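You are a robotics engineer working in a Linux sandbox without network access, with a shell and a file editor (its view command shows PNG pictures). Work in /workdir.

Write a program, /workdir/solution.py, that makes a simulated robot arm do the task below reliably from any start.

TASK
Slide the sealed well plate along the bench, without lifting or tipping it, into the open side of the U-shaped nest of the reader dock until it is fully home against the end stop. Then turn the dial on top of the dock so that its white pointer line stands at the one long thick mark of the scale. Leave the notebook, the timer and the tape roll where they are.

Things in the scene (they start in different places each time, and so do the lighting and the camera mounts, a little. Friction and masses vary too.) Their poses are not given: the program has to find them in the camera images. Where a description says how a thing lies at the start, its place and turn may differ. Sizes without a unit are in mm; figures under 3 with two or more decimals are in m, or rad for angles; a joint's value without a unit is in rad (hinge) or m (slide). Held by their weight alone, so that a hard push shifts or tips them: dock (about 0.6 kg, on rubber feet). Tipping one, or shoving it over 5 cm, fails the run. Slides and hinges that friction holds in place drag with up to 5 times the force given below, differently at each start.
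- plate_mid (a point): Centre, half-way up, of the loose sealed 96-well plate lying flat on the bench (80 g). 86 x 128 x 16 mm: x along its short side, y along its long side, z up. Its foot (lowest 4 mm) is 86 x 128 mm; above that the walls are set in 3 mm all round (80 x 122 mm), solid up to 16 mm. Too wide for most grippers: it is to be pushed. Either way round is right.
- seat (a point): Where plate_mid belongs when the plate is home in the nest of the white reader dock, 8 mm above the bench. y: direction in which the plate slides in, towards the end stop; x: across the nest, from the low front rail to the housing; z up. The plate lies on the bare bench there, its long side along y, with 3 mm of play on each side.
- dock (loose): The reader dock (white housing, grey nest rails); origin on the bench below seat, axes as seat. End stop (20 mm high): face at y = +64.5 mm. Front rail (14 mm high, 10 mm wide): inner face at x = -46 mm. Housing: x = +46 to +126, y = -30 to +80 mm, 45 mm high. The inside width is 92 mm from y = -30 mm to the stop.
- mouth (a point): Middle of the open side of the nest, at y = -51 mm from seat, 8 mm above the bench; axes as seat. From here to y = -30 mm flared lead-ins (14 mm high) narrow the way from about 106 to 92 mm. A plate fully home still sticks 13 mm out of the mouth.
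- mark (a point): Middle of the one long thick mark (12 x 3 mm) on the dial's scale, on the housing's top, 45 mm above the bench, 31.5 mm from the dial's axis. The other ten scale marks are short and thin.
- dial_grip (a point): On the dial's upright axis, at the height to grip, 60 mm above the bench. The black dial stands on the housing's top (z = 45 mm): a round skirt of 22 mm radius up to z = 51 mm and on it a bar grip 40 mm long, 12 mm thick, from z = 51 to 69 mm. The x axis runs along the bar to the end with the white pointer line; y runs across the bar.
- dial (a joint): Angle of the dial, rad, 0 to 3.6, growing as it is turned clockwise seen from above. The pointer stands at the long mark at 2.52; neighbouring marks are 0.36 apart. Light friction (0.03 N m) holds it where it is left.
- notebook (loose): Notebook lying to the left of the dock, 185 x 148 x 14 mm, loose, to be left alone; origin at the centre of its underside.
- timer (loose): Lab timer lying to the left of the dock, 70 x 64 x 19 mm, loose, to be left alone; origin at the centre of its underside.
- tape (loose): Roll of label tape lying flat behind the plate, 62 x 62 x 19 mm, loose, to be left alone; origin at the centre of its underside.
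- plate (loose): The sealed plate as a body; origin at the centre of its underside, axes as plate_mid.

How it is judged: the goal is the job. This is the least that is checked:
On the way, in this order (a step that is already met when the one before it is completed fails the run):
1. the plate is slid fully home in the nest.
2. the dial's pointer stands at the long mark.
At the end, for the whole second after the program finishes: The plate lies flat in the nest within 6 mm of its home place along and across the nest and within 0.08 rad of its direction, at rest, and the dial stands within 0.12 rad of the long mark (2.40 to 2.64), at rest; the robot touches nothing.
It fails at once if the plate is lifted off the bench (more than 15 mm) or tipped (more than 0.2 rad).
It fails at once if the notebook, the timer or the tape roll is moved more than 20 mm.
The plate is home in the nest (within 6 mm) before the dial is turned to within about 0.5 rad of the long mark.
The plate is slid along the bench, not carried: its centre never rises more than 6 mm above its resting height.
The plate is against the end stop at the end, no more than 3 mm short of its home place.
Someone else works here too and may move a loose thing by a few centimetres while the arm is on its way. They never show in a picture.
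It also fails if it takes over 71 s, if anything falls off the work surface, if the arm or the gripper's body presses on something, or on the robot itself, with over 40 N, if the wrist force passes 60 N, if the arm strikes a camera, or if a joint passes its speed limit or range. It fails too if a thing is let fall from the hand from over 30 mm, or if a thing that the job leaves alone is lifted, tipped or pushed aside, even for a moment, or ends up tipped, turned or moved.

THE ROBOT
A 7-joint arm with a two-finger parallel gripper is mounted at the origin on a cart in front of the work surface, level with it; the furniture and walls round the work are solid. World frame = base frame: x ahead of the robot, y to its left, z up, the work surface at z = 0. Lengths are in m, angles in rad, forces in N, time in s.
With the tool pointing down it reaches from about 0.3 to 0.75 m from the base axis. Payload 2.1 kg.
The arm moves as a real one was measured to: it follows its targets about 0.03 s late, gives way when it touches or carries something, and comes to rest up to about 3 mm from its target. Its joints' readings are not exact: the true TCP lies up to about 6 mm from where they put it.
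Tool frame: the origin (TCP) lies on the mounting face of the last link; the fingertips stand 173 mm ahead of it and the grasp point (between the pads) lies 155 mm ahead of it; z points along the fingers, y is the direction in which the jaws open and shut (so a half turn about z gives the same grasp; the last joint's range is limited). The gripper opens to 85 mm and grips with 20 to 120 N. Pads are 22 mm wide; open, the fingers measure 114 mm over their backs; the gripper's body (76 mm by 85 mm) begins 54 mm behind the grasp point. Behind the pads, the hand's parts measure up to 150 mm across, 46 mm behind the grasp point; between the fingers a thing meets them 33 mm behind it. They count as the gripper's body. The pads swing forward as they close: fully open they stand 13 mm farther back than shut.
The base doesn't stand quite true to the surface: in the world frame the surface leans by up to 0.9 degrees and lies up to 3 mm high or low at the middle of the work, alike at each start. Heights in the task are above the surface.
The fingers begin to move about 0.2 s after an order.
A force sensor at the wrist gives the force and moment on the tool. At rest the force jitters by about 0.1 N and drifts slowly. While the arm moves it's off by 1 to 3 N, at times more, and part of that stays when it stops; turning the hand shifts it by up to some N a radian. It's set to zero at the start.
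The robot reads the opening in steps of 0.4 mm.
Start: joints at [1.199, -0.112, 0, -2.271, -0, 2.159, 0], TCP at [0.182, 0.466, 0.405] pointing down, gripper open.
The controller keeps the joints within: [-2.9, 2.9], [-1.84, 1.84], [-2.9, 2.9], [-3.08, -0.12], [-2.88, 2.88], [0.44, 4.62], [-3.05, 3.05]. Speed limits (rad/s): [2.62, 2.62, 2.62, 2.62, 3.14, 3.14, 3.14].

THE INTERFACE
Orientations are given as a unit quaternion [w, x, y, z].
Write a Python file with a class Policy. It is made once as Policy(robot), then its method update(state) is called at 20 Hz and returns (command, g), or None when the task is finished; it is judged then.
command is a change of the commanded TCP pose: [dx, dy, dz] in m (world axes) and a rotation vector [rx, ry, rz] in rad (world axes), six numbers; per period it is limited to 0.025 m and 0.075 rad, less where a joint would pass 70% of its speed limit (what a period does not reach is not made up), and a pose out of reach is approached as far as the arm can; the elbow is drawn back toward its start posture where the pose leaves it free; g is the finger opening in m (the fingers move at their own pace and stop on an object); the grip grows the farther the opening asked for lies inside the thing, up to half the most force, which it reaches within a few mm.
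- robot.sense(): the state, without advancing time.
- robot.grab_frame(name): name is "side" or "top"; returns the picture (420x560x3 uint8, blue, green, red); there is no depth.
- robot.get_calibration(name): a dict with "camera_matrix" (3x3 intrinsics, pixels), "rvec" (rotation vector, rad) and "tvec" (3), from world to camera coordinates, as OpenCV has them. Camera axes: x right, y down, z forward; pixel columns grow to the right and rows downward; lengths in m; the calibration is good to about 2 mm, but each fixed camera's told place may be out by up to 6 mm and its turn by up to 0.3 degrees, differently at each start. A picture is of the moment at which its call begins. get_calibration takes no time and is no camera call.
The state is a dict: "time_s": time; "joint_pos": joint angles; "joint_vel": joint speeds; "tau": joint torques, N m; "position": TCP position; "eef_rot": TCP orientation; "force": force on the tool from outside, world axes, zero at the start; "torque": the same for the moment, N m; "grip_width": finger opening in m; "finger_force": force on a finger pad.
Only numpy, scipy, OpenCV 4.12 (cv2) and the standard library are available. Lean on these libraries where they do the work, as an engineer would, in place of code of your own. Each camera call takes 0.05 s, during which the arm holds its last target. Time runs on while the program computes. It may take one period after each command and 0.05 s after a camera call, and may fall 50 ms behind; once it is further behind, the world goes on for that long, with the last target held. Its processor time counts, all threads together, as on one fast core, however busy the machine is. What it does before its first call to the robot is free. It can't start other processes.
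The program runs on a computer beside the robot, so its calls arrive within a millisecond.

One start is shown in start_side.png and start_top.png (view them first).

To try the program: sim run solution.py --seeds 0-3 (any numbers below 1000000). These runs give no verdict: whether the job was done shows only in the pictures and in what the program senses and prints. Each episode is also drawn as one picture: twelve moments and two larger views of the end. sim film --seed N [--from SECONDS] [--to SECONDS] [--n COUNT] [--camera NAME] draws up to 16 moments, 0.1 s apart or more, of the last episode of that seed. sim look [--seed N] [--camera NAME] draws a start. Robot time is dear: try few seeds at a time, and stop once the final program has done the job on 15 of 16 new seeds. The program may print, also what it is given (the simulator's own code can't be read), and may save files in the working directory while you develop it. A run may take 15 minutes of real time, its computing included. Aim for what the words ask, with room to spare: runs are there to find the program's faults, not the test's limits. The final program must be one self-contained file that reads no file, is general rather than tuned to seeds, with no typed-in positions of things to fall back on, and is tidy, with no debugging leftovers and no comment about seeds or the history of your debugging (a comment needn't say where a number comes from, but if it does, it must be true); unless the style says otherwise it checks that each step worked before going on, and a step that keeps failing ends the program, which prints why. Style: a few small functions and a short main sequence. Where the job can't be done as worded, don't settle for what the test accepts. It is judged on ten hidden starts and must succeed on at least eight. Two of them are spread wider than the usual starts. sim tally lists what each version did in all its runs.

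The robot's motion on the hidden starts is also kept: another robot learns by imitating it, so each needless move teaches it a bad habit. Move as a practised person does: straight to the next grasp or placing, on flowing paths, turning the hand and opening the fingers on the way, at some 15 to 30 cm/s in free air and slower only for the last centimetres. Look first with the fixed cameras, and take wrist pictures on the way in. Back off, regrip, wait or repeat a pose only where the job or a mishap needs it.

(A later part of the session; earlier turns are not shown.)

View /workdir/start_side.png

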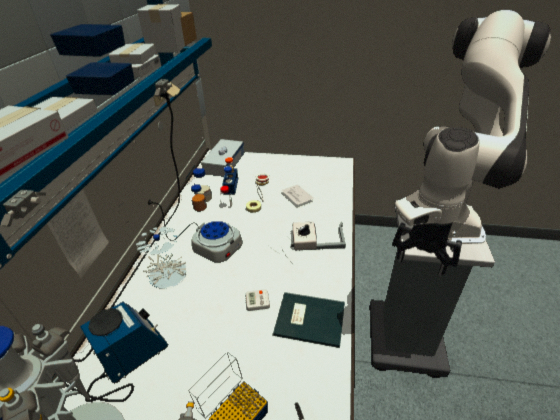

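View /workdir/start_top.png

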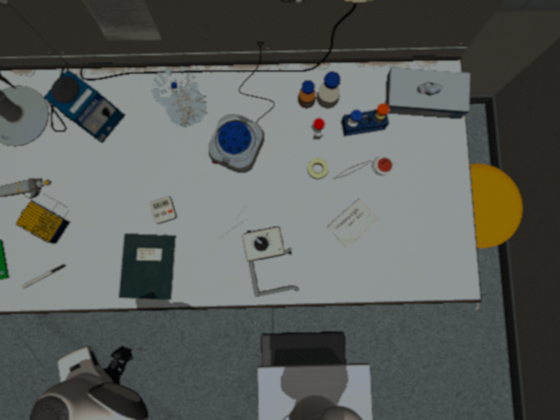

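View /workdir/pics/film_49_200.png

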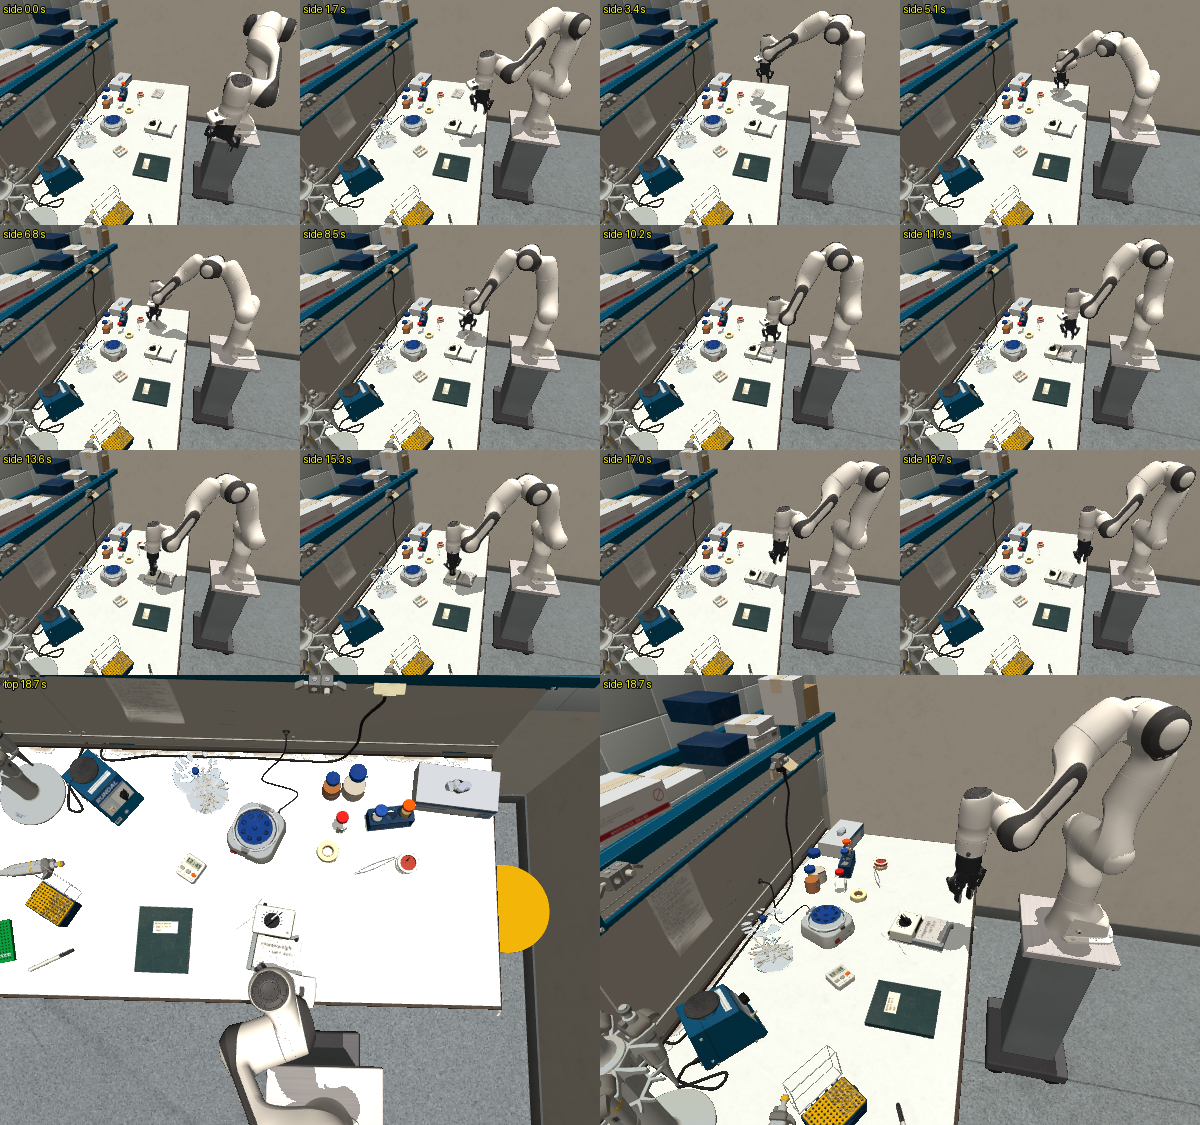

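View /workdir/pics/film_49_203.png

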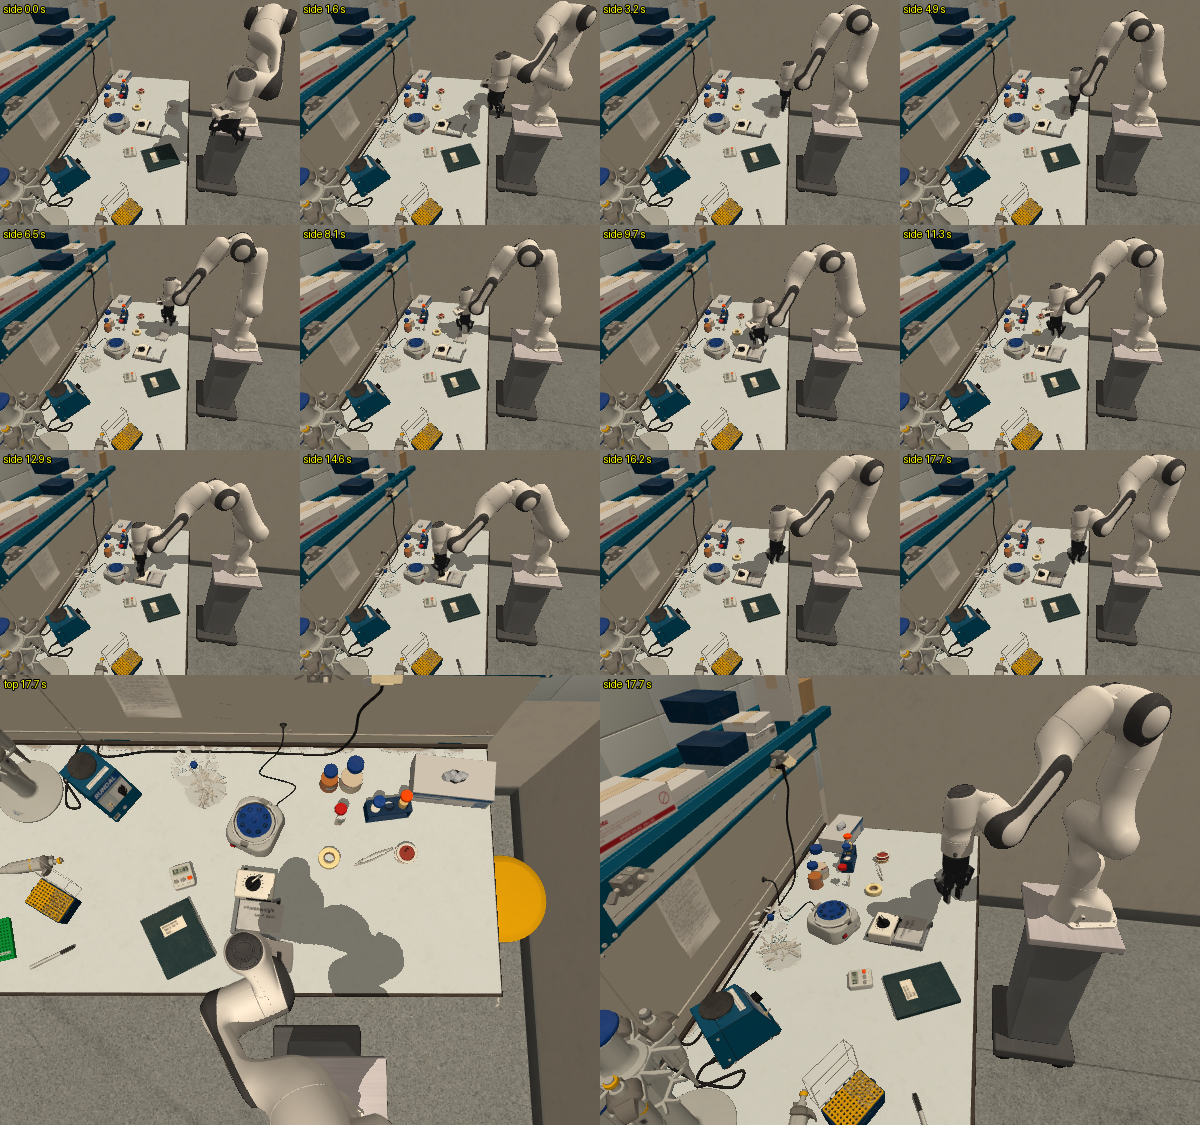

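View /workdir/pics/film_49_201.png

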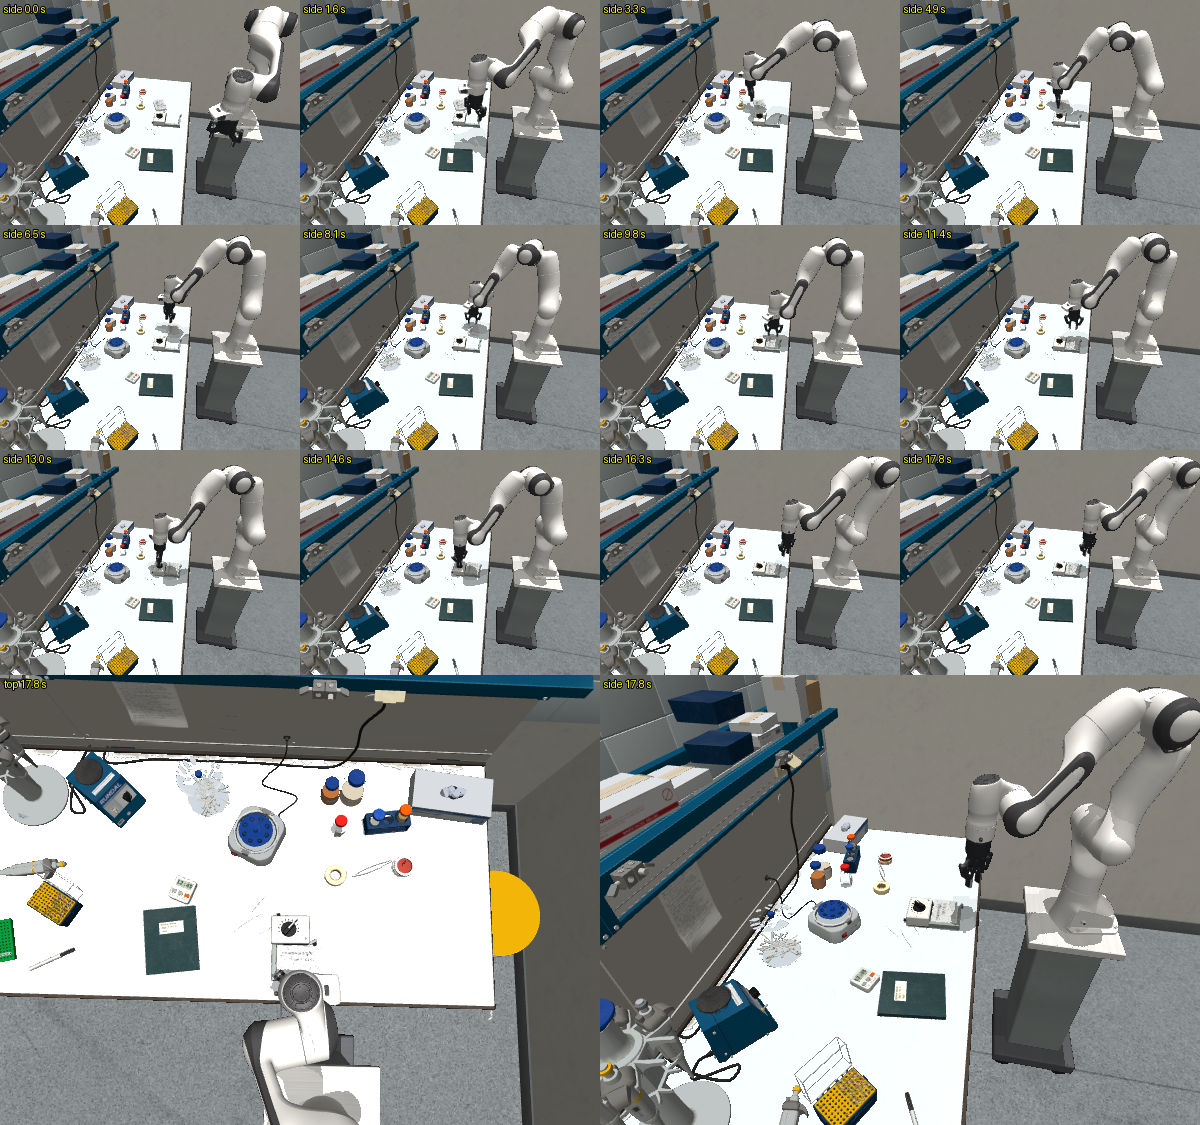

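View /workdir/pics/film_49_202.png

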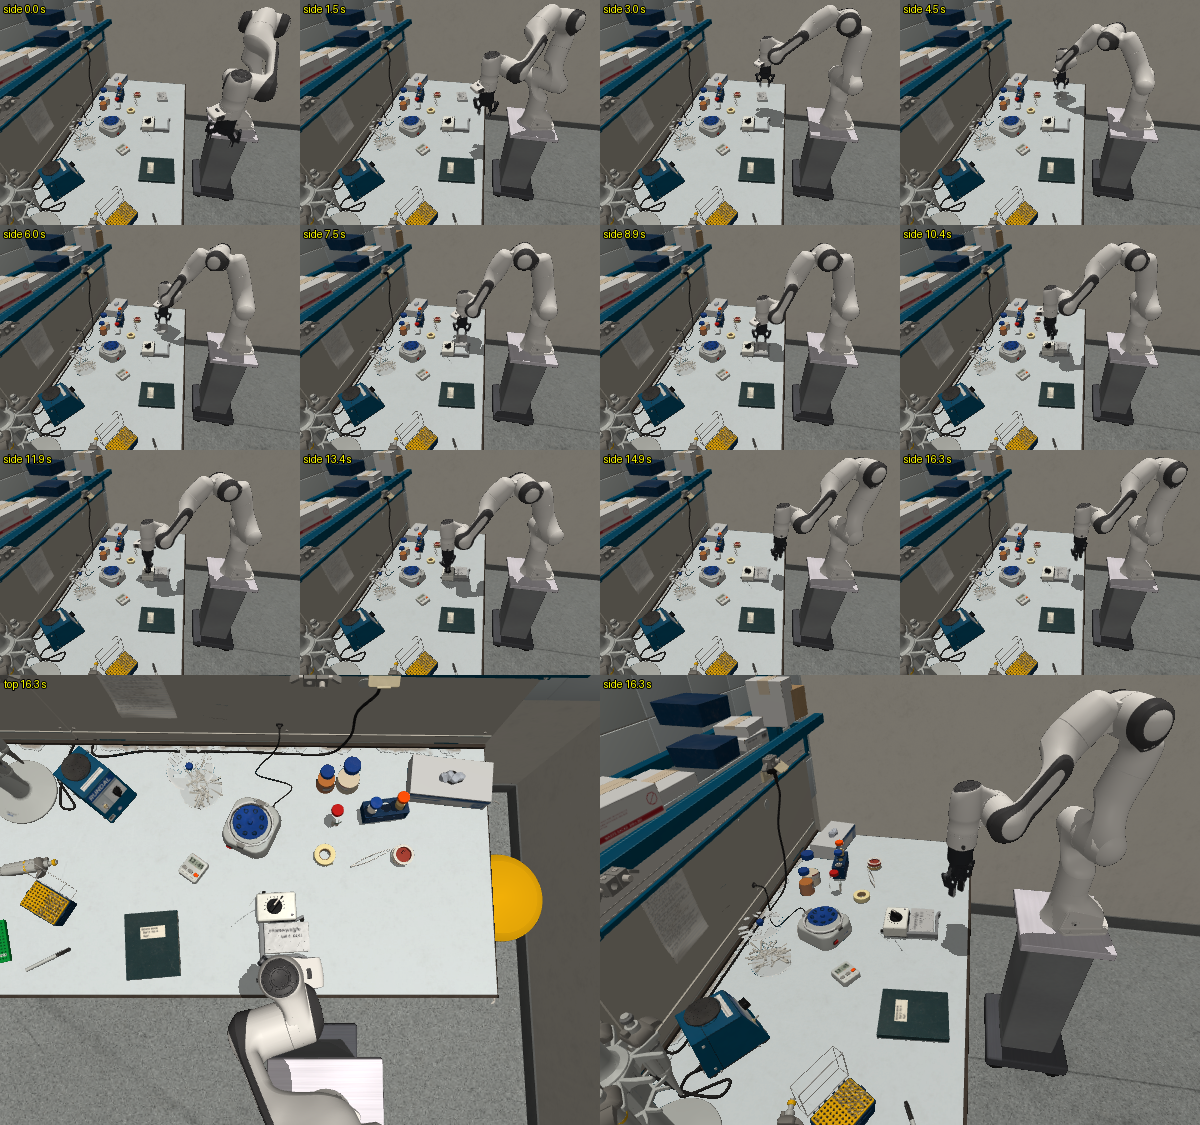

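```bash
cd /workdir && sim run solution.py --seeds 204-207; cat > crop.py <<'E'
import sys,cv2,numpy as np,glob
import vis2
rows=[]
for s in sys.argv[1:]:
    f=sorted(glob.glob(f'pics/film_*_{s}.png'))[-1]
    im=cv2.imread(f)[675:,:600]
    c=im[170:320,205:345]
    c=cv2.resize(c,None,fx=3.2,fy=3.2,interpolation=cv2.INTER_CUBIC)
    cv2.putText(c,s,(5,25),0,0.9,(0,0,255),2); rows.append(c)
while len(rows)%4: rows.append(rows[0]*0)
cv2.imwrite('pics/ends.png',np.vstack([np.hstack(rows[i:i+4]) for i in range(0,len(rows),4)]))
E
python3 crop.py 200 201 202 203 204 205 206 207
```

View /workdir/pics/ends.png

```text
seed 204: ran (20.27 s, 0.17 s of it while the program computed)
  peaks (forces smoothed over 0.04 s; joint_speed as a share of its limit): {'wrist_N': 13.69, 'joint_speed': 0.36}
  printed:
    the pointer stands -0.138 rad past the long mark
    the pointer stands -0.082 rad past the long mark
    the end stop drew -0.8 mm away from the plate meanwhile
    done: the plate is home and the dial is set
seed 205: ran (18.1 s, 0.15 s of it while the program computed)
  peaks (forces smoothed over 0.04 s; joint_speed as a share of its limit): {'wrist_N': 10.66, 'joint_speed': 0.43}; upsets: ['plate was moved 21 mm at 3.1 s']
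  printed:
    things lie otherwise than planned: planning again
    the pointer stands +0.005 rad past the long mark
    the end stop drew -0.3 mm away from the plate meanwhile
    done: the plate is home and the dial is set
seed 206: ran (21.22 s, 0.22 s of it while the program computed)
  peaks (forces smoothed over 0.04 s; joint_speed as a share of its limit): {'wrist_N': 11.68, 'joint_speed': 0.45}; upsets: ['plate was moved 22 mm at 3.2 s']
  printed:
    things lie otherwise than planned: planning again
    the pointer stands +0.026 rad past the long mark
    the end stop drew +2.7 mm away from the plate meanwhile
    done: the plate is home and the dial is set
seed 207: ran (23.35 s, 0.25 s of it while the program computed)
  peaks (forces smoothed over 0.04 s; joint_speed as a share of its limit): {'wrist_N': 13.02, 'joint_speed': 0.49}; upsets: ['plate was moved 16 mm at 2.4 s']
  printed:
    things lie otherwise than planned: planning again
    the pointer stands +0.009 rad past the long mark
    the end stop drew +2.3 mm away from the plate meanwhile
    done: the plate is home and the dial is set
seed 204 drawn, picture: /workdir/pics/film_53_204.png
seed 205 drawn, picture: /workdir/pics/film_53_205.png
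seed 206 drawn, picture: /workdir/pics/film_53_206.png
seed 207 drawn, picture: /workdir/pics/film_53_207.png
4 run
```

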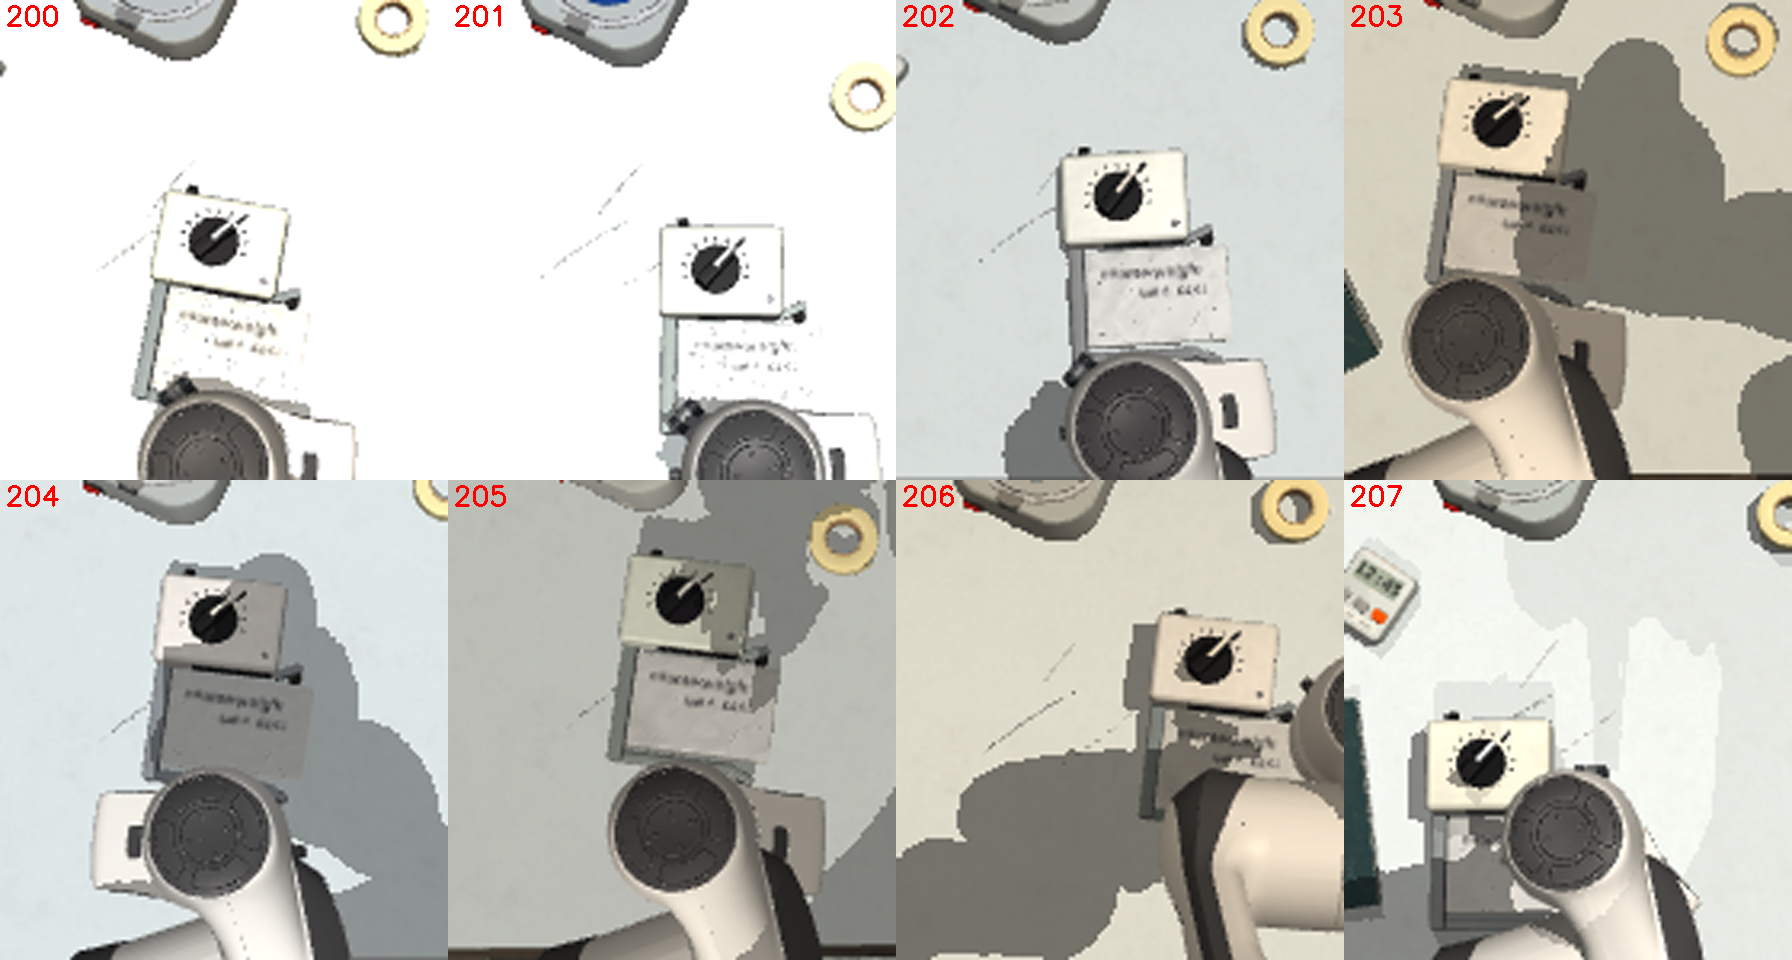

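```bash
cd /workdir && cat p_dbg.py; cat ev.py; cat a19.py; ls data | tail -30
```

```text

import pickle, time
_Policy=Policy
LOG={'steps':[],'frames':[],'notes':[]}
class Spy:
    def __init__(s,r): s.r=r
    def sense(s): return s.r.sense()
    def get_calibration(s,n): return s.r.get_calibration(n)
    def grab_frame(s,n):
        st=s.r.sense(); im=s.r.grab_frame(n); LOG['frames'].append((n,st,im)); return im
def _tag(name):
    f=globals()[name]
    def g(*a,**k):
        TAG.append(name); r=yield from f(*a,**k); TAG.pop()
        arm=a[0]; print('  %5.2f'%arm.robot.sense()['time_s'],name,r,'off',(arm.offset[:3]*1e3).round(1), (a[2].turn if name=='push' else ''))
        return r
    globals()[name]=g
TAG=['']
for _n in('approach','push','press_home','turn_dial','withdraw'): _tag(_n)
_look=Scene.look
def look(s):
    e=s.plate.copy(); o=s.arm.offset; h=s.arm.pose(); t=time.process_time(); r=_look(s); S['scene']=s
    h=h+s.arm.offset-o; fr=np.r_[h[:2],e[2]]
    LOG['notes'].append((len(LOG['frames'])-1,h,s.plate.copy(),s.dock.copy(),s.pointer,s.arm.opening))
    print('     look',TAG[-1],r,'dplate',((s.plate-e)*1e3).round(0),'inhand',(to_local(fr,s.plate[:2])*1e3).round(1),'indock',(to_local(s.dock,s.plate[:2])*1e3).round(1),round(s.plate[2]-s.dock[2],3),'doff',round((s.arm.offset-o)[0]*1e3,1),'%dms'%((time.process_time()-t)*1e3))
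    return r
Scene.look=look
S={}
_job=job
def job(r):
    yield from _job(r)
    if 'scene' not in S: return
    arm=S['scene'].arm; TAG.append('epi'); LOG['end']=len(LOG['frames'])
    yield from arm.glide([np.r_[.28,.45,.25,arm.target[3]]],.4)
    r.grab_frame('top'); r.grab_frame('side')
_step=Arm.step
def step(s,t,trim=True):
    LOG['steps'].append((TAG[-1],s.robot.sense(),s.pose(),s.target.copy(),s.opening)); return _step(s,t,trim)
Arm.step=step
class Policy(_Policy):
    def __init__(s,r): s.r=r; _Policy.__init__(s,Spy(r)); np.set_printoptions(suppress=True)
    def update(s,st):
        c=_Policy.update(s,st)
        if c is None:
            LOG['cal']={n:s.r.get_calibration(n) for n in('top','side')}
            name='data/r%04d.pk'%(int(abs(LOG['cal']['top']['tvec'][0])*1e6)%10000); print(name)
            pickle.dump(LOG,open(name,'wb'))
        return c
from t2 import *
import sys
L=[]
for f in sys.argv[1:]:
    G=pickle.load(open(f,'rb')); F=G['frames']; vw=lambda k:View(R({F[k][0]:F[k][2]},G['cal']),F[k][0])
    t0,s0,t1,s1=vw(0),vw(1),vw(-2),vw(-1); v=read_dock(t0); v=fit_dock(t0,v,POSE_STEPS+[.08]*3,5)[0]
    PL=[(o+[0,.0],a,b,m) for o,a,b,m in PLATE]
    def ft(view,x,n=6): return fit(view,view.light,np.float32(~view.covered([(box_mm(-42,42,-70,62),0,.016,'x')],x[:3])),.15,lambda q:view.polygons(DOCK+dial_solids(q[3]),q[:3],q[4:]),x,POSE_STEPS+[.08],n)[0]
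    a=ft(t0,v); x=a.copy(); x[3]=MARK_ANGLE; b=ft(t1,x,10)
    q=G['notes'][-1][3]; q=ft(s1,np.r_[q,MARK_ANGLE,v[4:]])[:3]; pl=find_plate(s1,q,q,(.02,.02),[0])
    k=[i for i in range(G['end']) if F[i][0]=='top'][-1]
    print(f,'dock moved',(to_local(a[:3],b[:2])*1e3).round(1),round(b[2]-a[2],3),'ptr full',round(b[3]-MARK_ANGLE,3),'local',round(read_pointer(vw(k),v[:3],v[4:])-MARK_ANGLE,3),'plate',(to_local(q,pl[:2])*1e3).round(1),round(pl[2]-q[2],3))
    X,Y=np.meshgrid(np.arange(.135,-.07,-.0005),np.arange(.09,-.08,-.0005),indexing='ij')
    im=cv2.remap(F[-2][2],t1.project(to_world(b[:3],np.stack([X,Y],-1)),.016),None,cv2.INTER_CUBIC)*(200/np.median(F[-2][2][200:280,200:330]))
    L.append(im)
tile(L,'pics/a.png',6,1)
from t2 import *
import glob
for f in sorted(glob.glob('old/r*.pk'))+glob.glob('data/r*.pk'):
    G=pickle.load(open(f,'rb')); S=G['steps']; g=[s for s in S if s[0]=='turn_dial' and s[1]['grip_width']<.011]
    if not g or 'end' not in G or 'dial' in G: continue
    F=G['frames']; vw=lambda k:View(R({F[k][0]:F[k][2]},G['cal']),F[k][0]); v=read_dock(vw(0))
    ft=lambda k,a:fit_dock(vw(k),np.r_[v[:3],a,v[4:]],POSE_STEPS,10)[0][:3]
    a,b=ft(0,v[3]),ft(-2,MARK_ANGLE)
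    print(f,'dial axis moved',((dial_pose(b)-dial_pose(a))*1e3).round(1),'Fy at closing',[round(float(s[1]['force'][1]),1) for s in g[:3]])
dock.pk
exp1.pk
old.npy
r3129.pk
r7349.pk
s00.pkl
s01.pkl
s02.pkl
s03.pkl
s04.pkl
s05.pkl
s06.pkl
s07.pkl
s08.pkl
s09.pkl
s10.pkl
s11.pkl
s12.pkl
s13.pkl
s14.pkl
s15.pkl
start.pk
```

```bash
cd /workdir && mv data/r*.pk old/; sim run dbg.py --seeds 204,206,207; python3 ev.py data/r*.pk
```

View /workdir/pics/a.png

```text
seed 204: ran (21.94 s, 0.14 s of it while the program computed)
  peaks (forces smoothed over 0.04 s; joint_speed as a share of its limit): {'wrist_N': 13.76, 'joint_speed': 0.36}
  printed:
         look approach True dplate [-1. -2.  5.] inhand [ 0.9 91.1] indock [ -35.7 -312.8] -0.007 doff -2.3 90ms
       3.84 approach True off [-6.9  1.9  0. ] 
         look push True dplate [-2. -4.  1.] inhand [-1.9 70. ] indock [ -25.6 -233.5] -0.245 doff 1.2 146ms
         look push True dplate [ -1.  -4. -20.] inhand [-0.7 69.1] indock [  -2.3 -150.5] -0.052 doff -0.6 98ms
         look push True dplate [-1. -3. -0.] inhand [-1.4 68.9] indock [  -0.3 -100.1] -0.0 doff 0.3 122ms
       7.79 push True off [-6.   1.9  0. ] 0
         look press_home True dplate [-0.  1. -2.] inhand [-3.1 65.8] indock [-0.4  0.9] -0.002 doff 1.1 147ms
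       8.64 press_home True off [-4.9 -4.8  0. ] 
      12.79 turn_dial None off [-4.9 -4.8  0. ] 
      14.19 withdraw None off [-4.9 -4.8  0. ] 
         look  True dplate [ -0.  -1. -14.] inhand [118.6  26.4] indock [-0.7  0.3] -0.016 doff 0.7 128ms
    the pointer stands -0.160 rad past the long mark
      17.49 turn_dial None off [-4.2 -4.8  0. ] 
      18.89 withdraw None off [-4.2 -4.8  0. ] 
         look  True dplate [ 0.  1. -1.] inhand [118.9  28.7] indock [-0.4  1.2] -0.017 doff 0.4 112ms
    the pointer stands -0.065 rad past the long mark
    the end stop drew -0.4 mm away from the plate meanwhile
    done: the plate is home and the dial is set
    data/r3558.pk
seed 206: ran (18.65 s, 0.2 s of it while the program computed)
  peaks (forces smoothed over 0.04 s; joint_speed as a share of its limit): {'wrist_N': 11.47, 'joint_speed': 0.45}; upsets: ['plate was moved 22 mm at 3.1 s']
  printed:
         look approach True dplate [-8. 20. 12.] inhand [-67.   17.1] indock [  53.1 -180.6] 0.684 doff -4.5 132ms
       3.85 approach False off [-3.6 -4.9  0. ] 
    things lie otherwise than planned: planning again
         look approach True dplate [ -1.   2. -11.] inhand [ 1.6 94.1] indock [  51.8 -178.6] 0.672 doff -2.3 110ms
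       5.45 approach True off [-5.9 -4.9  0. ] 
         look push True dplate [ 5. -9. 12.] inhand [-1.1 64.6] indock [  22.  -152.4] 0.409 doff 1.4 113ms
         look push True dplate [ 2. -5. 18.] inhand [ 1.4 64.3] indock [   2.8 -101.2] 0.018 doff 1.6 119ms
       8.80 push True off [-2.9 -4.9  0. ] 0
         look press_home True dplate [0. 1. 8.] inhand [ 1.4 63.7] indock [0.4 0.7] 0.008 doff 0.8 118ms
       9.50 press_home True off [ -2.1 -13.5   0. ] 
      14.00 turn_dial None off [ -2.1 -13.5   0. ] 
      15.35 withdraw None off [ -2.1 -13.5   0. ] 
         look  True dplate [ 0. -2.  6.] inhand [115.2  15.1] indock [ 0.9 -1. ] 0.014 doff -1.9 104ms
    the pointer stands +0.014 rad past the long mark
    the end stop drew +0.1 mm away from the plate meanwhile
    done: the plate is home and the dial is set
    data/r0524.pk
seed 207: ran (24.92 s, 0.28 s of it while the program computed)
  peaks (forces smoothed over 0.04 s; joint_speed as a share of its limit): {'wrist_N': 13.61, 'joint_speed': 0.49}; upsets: ['plate was moved 16 mm at 2.4 s']
  printed:
         look approach True dplate [14.  2.  4.] inhand [-57.9   2.3] indock [ 128.2 -281.4] -0.209 doff -1.3 111ms
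       3.85 approach False off [2.8 3.8 0. ] 
    things lie otherwise than planned: planning again
         look approach True dplate [ 1. -0. -5.] inhand [-72.4  -2.5] indock [ 128.9 -281.8] -0.214 doff 1.5 93ms
       4.28 approach True off [4.3 3.8 0. ] 
       6.42 push True off [4.3 3.8 0. ] 1.5707963267948966
         look approach True dplate [-3.  0. 15.] inhand [-0.4 95.2] indock [   2.5 -254.6] 0.041 doff -1.3 104ms
       8.32 approach True off [3.1 3.8 0. ] 
         look push True dplate [-4. -4. 33.] inhand [-3.7 69.1] indock [   1.1 -241.4] 0.063 doff -0.5 126ms
         look push True dplate [ 2. -3. 21.] inhand [-2.5 68.8] indock [   2.1 -146.3] 0.026 doff 0.1 107ms
         look push True dplate [-1. -3. 11.] inhand [-2.3 67.5] indock [  -0.9 -100.8] 0.011 doff -0.2 129ms
      11.53 push True off [2.5 3.8 0. ] 0
         look press_home True dplate [ 0. -1. 11.] inhand [-1.9 65.1] indock [ 0.3 -0.7] 0.011 doff 0.0 122ms
      12.22 press_home True off [ 2.5 -1.9  0. ] 
      16.68 turn_dial None off [ 2.5 -1.9  0. ] 
      17.93 withdraw None off [ 2.5 -1.9  0. ] 
         look  True dplate [  0.  -1. -11.] inhand [78.  -4.3] indock [ 0.6 -1.6] -0.0 doff -0.1 98ms
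    the pointer stands +0.003 rad past the long mark
    the end stop drew +1.7 mm away from the plate meanwhile
         look approach True dplate [-1.  2. 10.] inhand [ -2.1 103.2] indock [-0.6  0.5] 0.01 doff 1.5 108ms
      19.57 approach True off [ 3.9 -1.9  0. ] 
      20.48 push True off [ 3.9 -1.9  0. ] 0
         look press_home True dplate [  0.  -0. -11.] inhand [ 0.3 71.2] indock [ 0.3 -0. ] -0.011 doff -0.8 105ms
      21.07 press_home True off [ 3.1 -2.2  0. ] 
    done: the plate is home and the dial is set
    data/r2310.pk
seed 204 drawn, picture: /workdir/pics/film_56_204.png
seed 206 drawn, picture: /workdir/pics/film_56_206.png
seed 207 drawn, picture: /workdir/pics/film_56_207.png
3 run
data/r0524.pk dock moved [ 0.2 -0.3] 0.003 ptr full 0.044 local 0.005 plate [0.1 0.5] -0.004
data/r2310.pk dock moved [-0.8  2.2] -0.018 ptr full -0.014 local 0.007 plate [ 0.8 -1.1] 0.008
data/r3558.pk dock moved [-0.6 -1. ] -0.002 ptr full -0.036 local 0.17 plate [-0.2  0.8] -0.036
```

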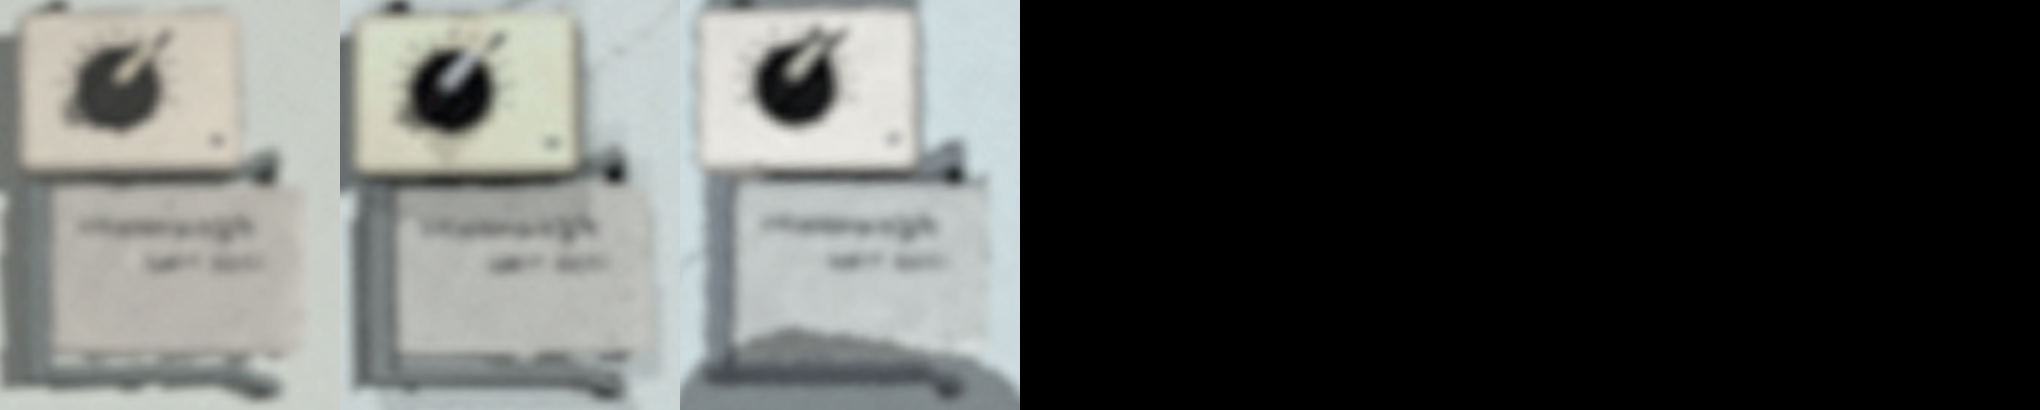

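```bash
cd /workdir && cat t2.py | head -30; cat > a20.py <<'E'
from t2 import *
import glob
L=[]
for f in glob.glob('data/r*.pk')+sorted(glob.glob('old/r*.pk')):
    G=pickle.load(open(f,'rb')); F=G['frames']
    if 'end' not in G: continue
    vw=lambda k:View(R({F[k][0]:F[k][2]},G['cal']),F[k][0])
    ks=[i for i in range(1,G['end']) if F[i][0]=='top']
    if not ks: continue
    v=read_dock(vw(0)); 
    for k in ks+[-2]:
        t=vw(k); r=read_pointer(t,v[:3],v[4:])-MARK_ANGLE
        print(f,k,round(r,3),v[4:].round(2))
        if '3558' in f:
            c=t.project(dial_pose(v[:3])[:2],.05).astype(int)
            sl=np.s_[c[1]-25:c[1]+25,c[0]-25:c[0]+25]
            L+= [cv2.resize(a,None,fx=8,fy=8,interpolation=0) for a in (F[k][2][sl].astype(float),np.dstack([t.light[sl]*230]*3))]
tile(L,'pics/b.png',4,1)
E
python3 a20.py
```

View /workdir/pics/b.png

```text
from vis2 import *
import pickle,time
from t1 import tile
np.set_printoptions(precision=4,suppress=True,linewidth=200)
class R:
    def __init__(s,im,cal): s.im=im;s.cal=cal
    def get_calibration(s,n): return s.cal[n]
    def grab_frame(s,n): return s.im[n]
def over(v,img,solids,pose,h=22,z=8):
    u=v.project(pose[:2],.01).astype(int)-h
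    a=cv2.resize(np.clip(img[u[1]:u[1]+2*h,u[0]:u[0]+2*h],0,255).astype('u1'),None,fx=z,fy=z,interpolation=cv2.INTER_NEAREST)
    if a.ndim==2:a=np.dstack([a]*3)
    for m,p in v.polygons(solids,pose): cv2.polylines(a,[np.int32((p-u+.5)*z)],True,(0,0,255))
    return a
if __name__=='__main__':
  L=[];res={}
  for s in range(16):
    d=pickle.load(open(f'data/s{s:02d}.pkl','rb')); out=[]
    for k in (0,1):
      r=R({n:d[n][k] for n in('top','side')},{n:d[n+'_cal'] for n in('top','side')})
      t=[time.process_time()]
      top=View(r,'top');side=View(r,'side');t.append(time.process_time())
      p=search_dock(top,np.array([.5,.15,0]),(.17,.3),np.arange(-.7,.71,.1));t.append(time.process_time())
      v=read_dock(top,p);t.append(time.process_time())
      q=search_dock(side,v[:3],(.02,.02),[0],v[3])
      q=fit_dock(side,np.r_[q,v[3:]],POSE_STEPS,5)[0];t.append(time.process_time())
      pl=find_plate(side,q[:3],np.array([.52,-.1,0]),(.18,.3),np.arange(-1.5,1.6,.2));t.append(time.process_time())
      pl2=find_plate(side,q[:3],pl,(.01,.01),[-.1,0,.1]);t.append(time.process_time())
      if k==0: print(s,v,'coarse',p-v[:3],'side',q[:3]-v[:3],pl2,pl-pl2,np.array(DEBUG[-2:]).round(2),(np.diff(t)*1e3).astype(int)); a=np.r_[v[:4],q[:3],pl2]; res[s]=(v,q,pl2); L.append(over(side,side.warmth*900+80,PLATE,pl2))
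      else: print('      rep',(np.r_[v[:4],q[:3],pl2]-a)*1e3)
data/r3558.pk 7 0.165 [ 0.44 -0.05]
data/r3558.pk 9 0.041 [ 0.44 -0.05]
data/r3558.pk -2 -0.041 [ 0.44 -0.05]
data/r0524.pk 7 -0.002 [-0.1   0.59]
data/r0524.pk -2 -0.016 [-0.1   0.59]
data/r2310.pk 9 0.017 [-0.15  0.45]
data/r2310.pk -2 -0.041 [-0.15  0.45]
old/r0365.pk 7 0.037 [-0.46  0.68]
old/r0365.pk -2 0.037 [-0.46  0.68]
old/r0642.pk 9 0.035 [-0.26 -0.06]
old/r0642.pk -2 0.044 [-0.26 -0.06]
old/r1278.pk 7 -0.025 [0.24 0.15]
old/r1278.pk -2 -0.001 [0.24 0.15]
old/r1352.pk 12 0.018 [0.24 0.24]
old/r1352.pk -2 0.039 [0.24 0.24]
old/r1969.pk 8 0.044 [-0.29  0.09]
old/r1969.pk -2 0.053 [-0.29  0.09]
old/r3129.pk 9 -0.003 [-0.03  0.28]
old/r3129.pk -2 0.008 [-0.03  0.28]
old/r6335.pk 7 0.026 [0.27 0.18]
old/r6335.pk -2 -0.006 [0.27 0.18]
old/r6953.pk 6 0.055 [ 0.21 -0.16]
old/r6953.pk -2 0.042 [ 0.21 -0.16]
old/r7146.pk 9 0.016 [0.21 0.26]
old/r7146.pk -2 0.03 [0.21 0.26]
old/r7349.pk 6 0.002 [0.05 0.23]
old/r7349.pk -2 0.026 [0.05 0.23]
old/r7854.pk 7 0.02 [-0.65 -0.6 ]
old/r7854.pk -2 0.024 [-0.65 -0.6 ]
old/r8262.pk 8 0.022 [-0.2  -0.07]
old/r8262.pk -2 0.021 [-0.2  -0.07]
old/r9848.pk 7 0.017 [0.21 0.21]
old/r9848.pk -2 0.008 [0.21 0.21]
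```

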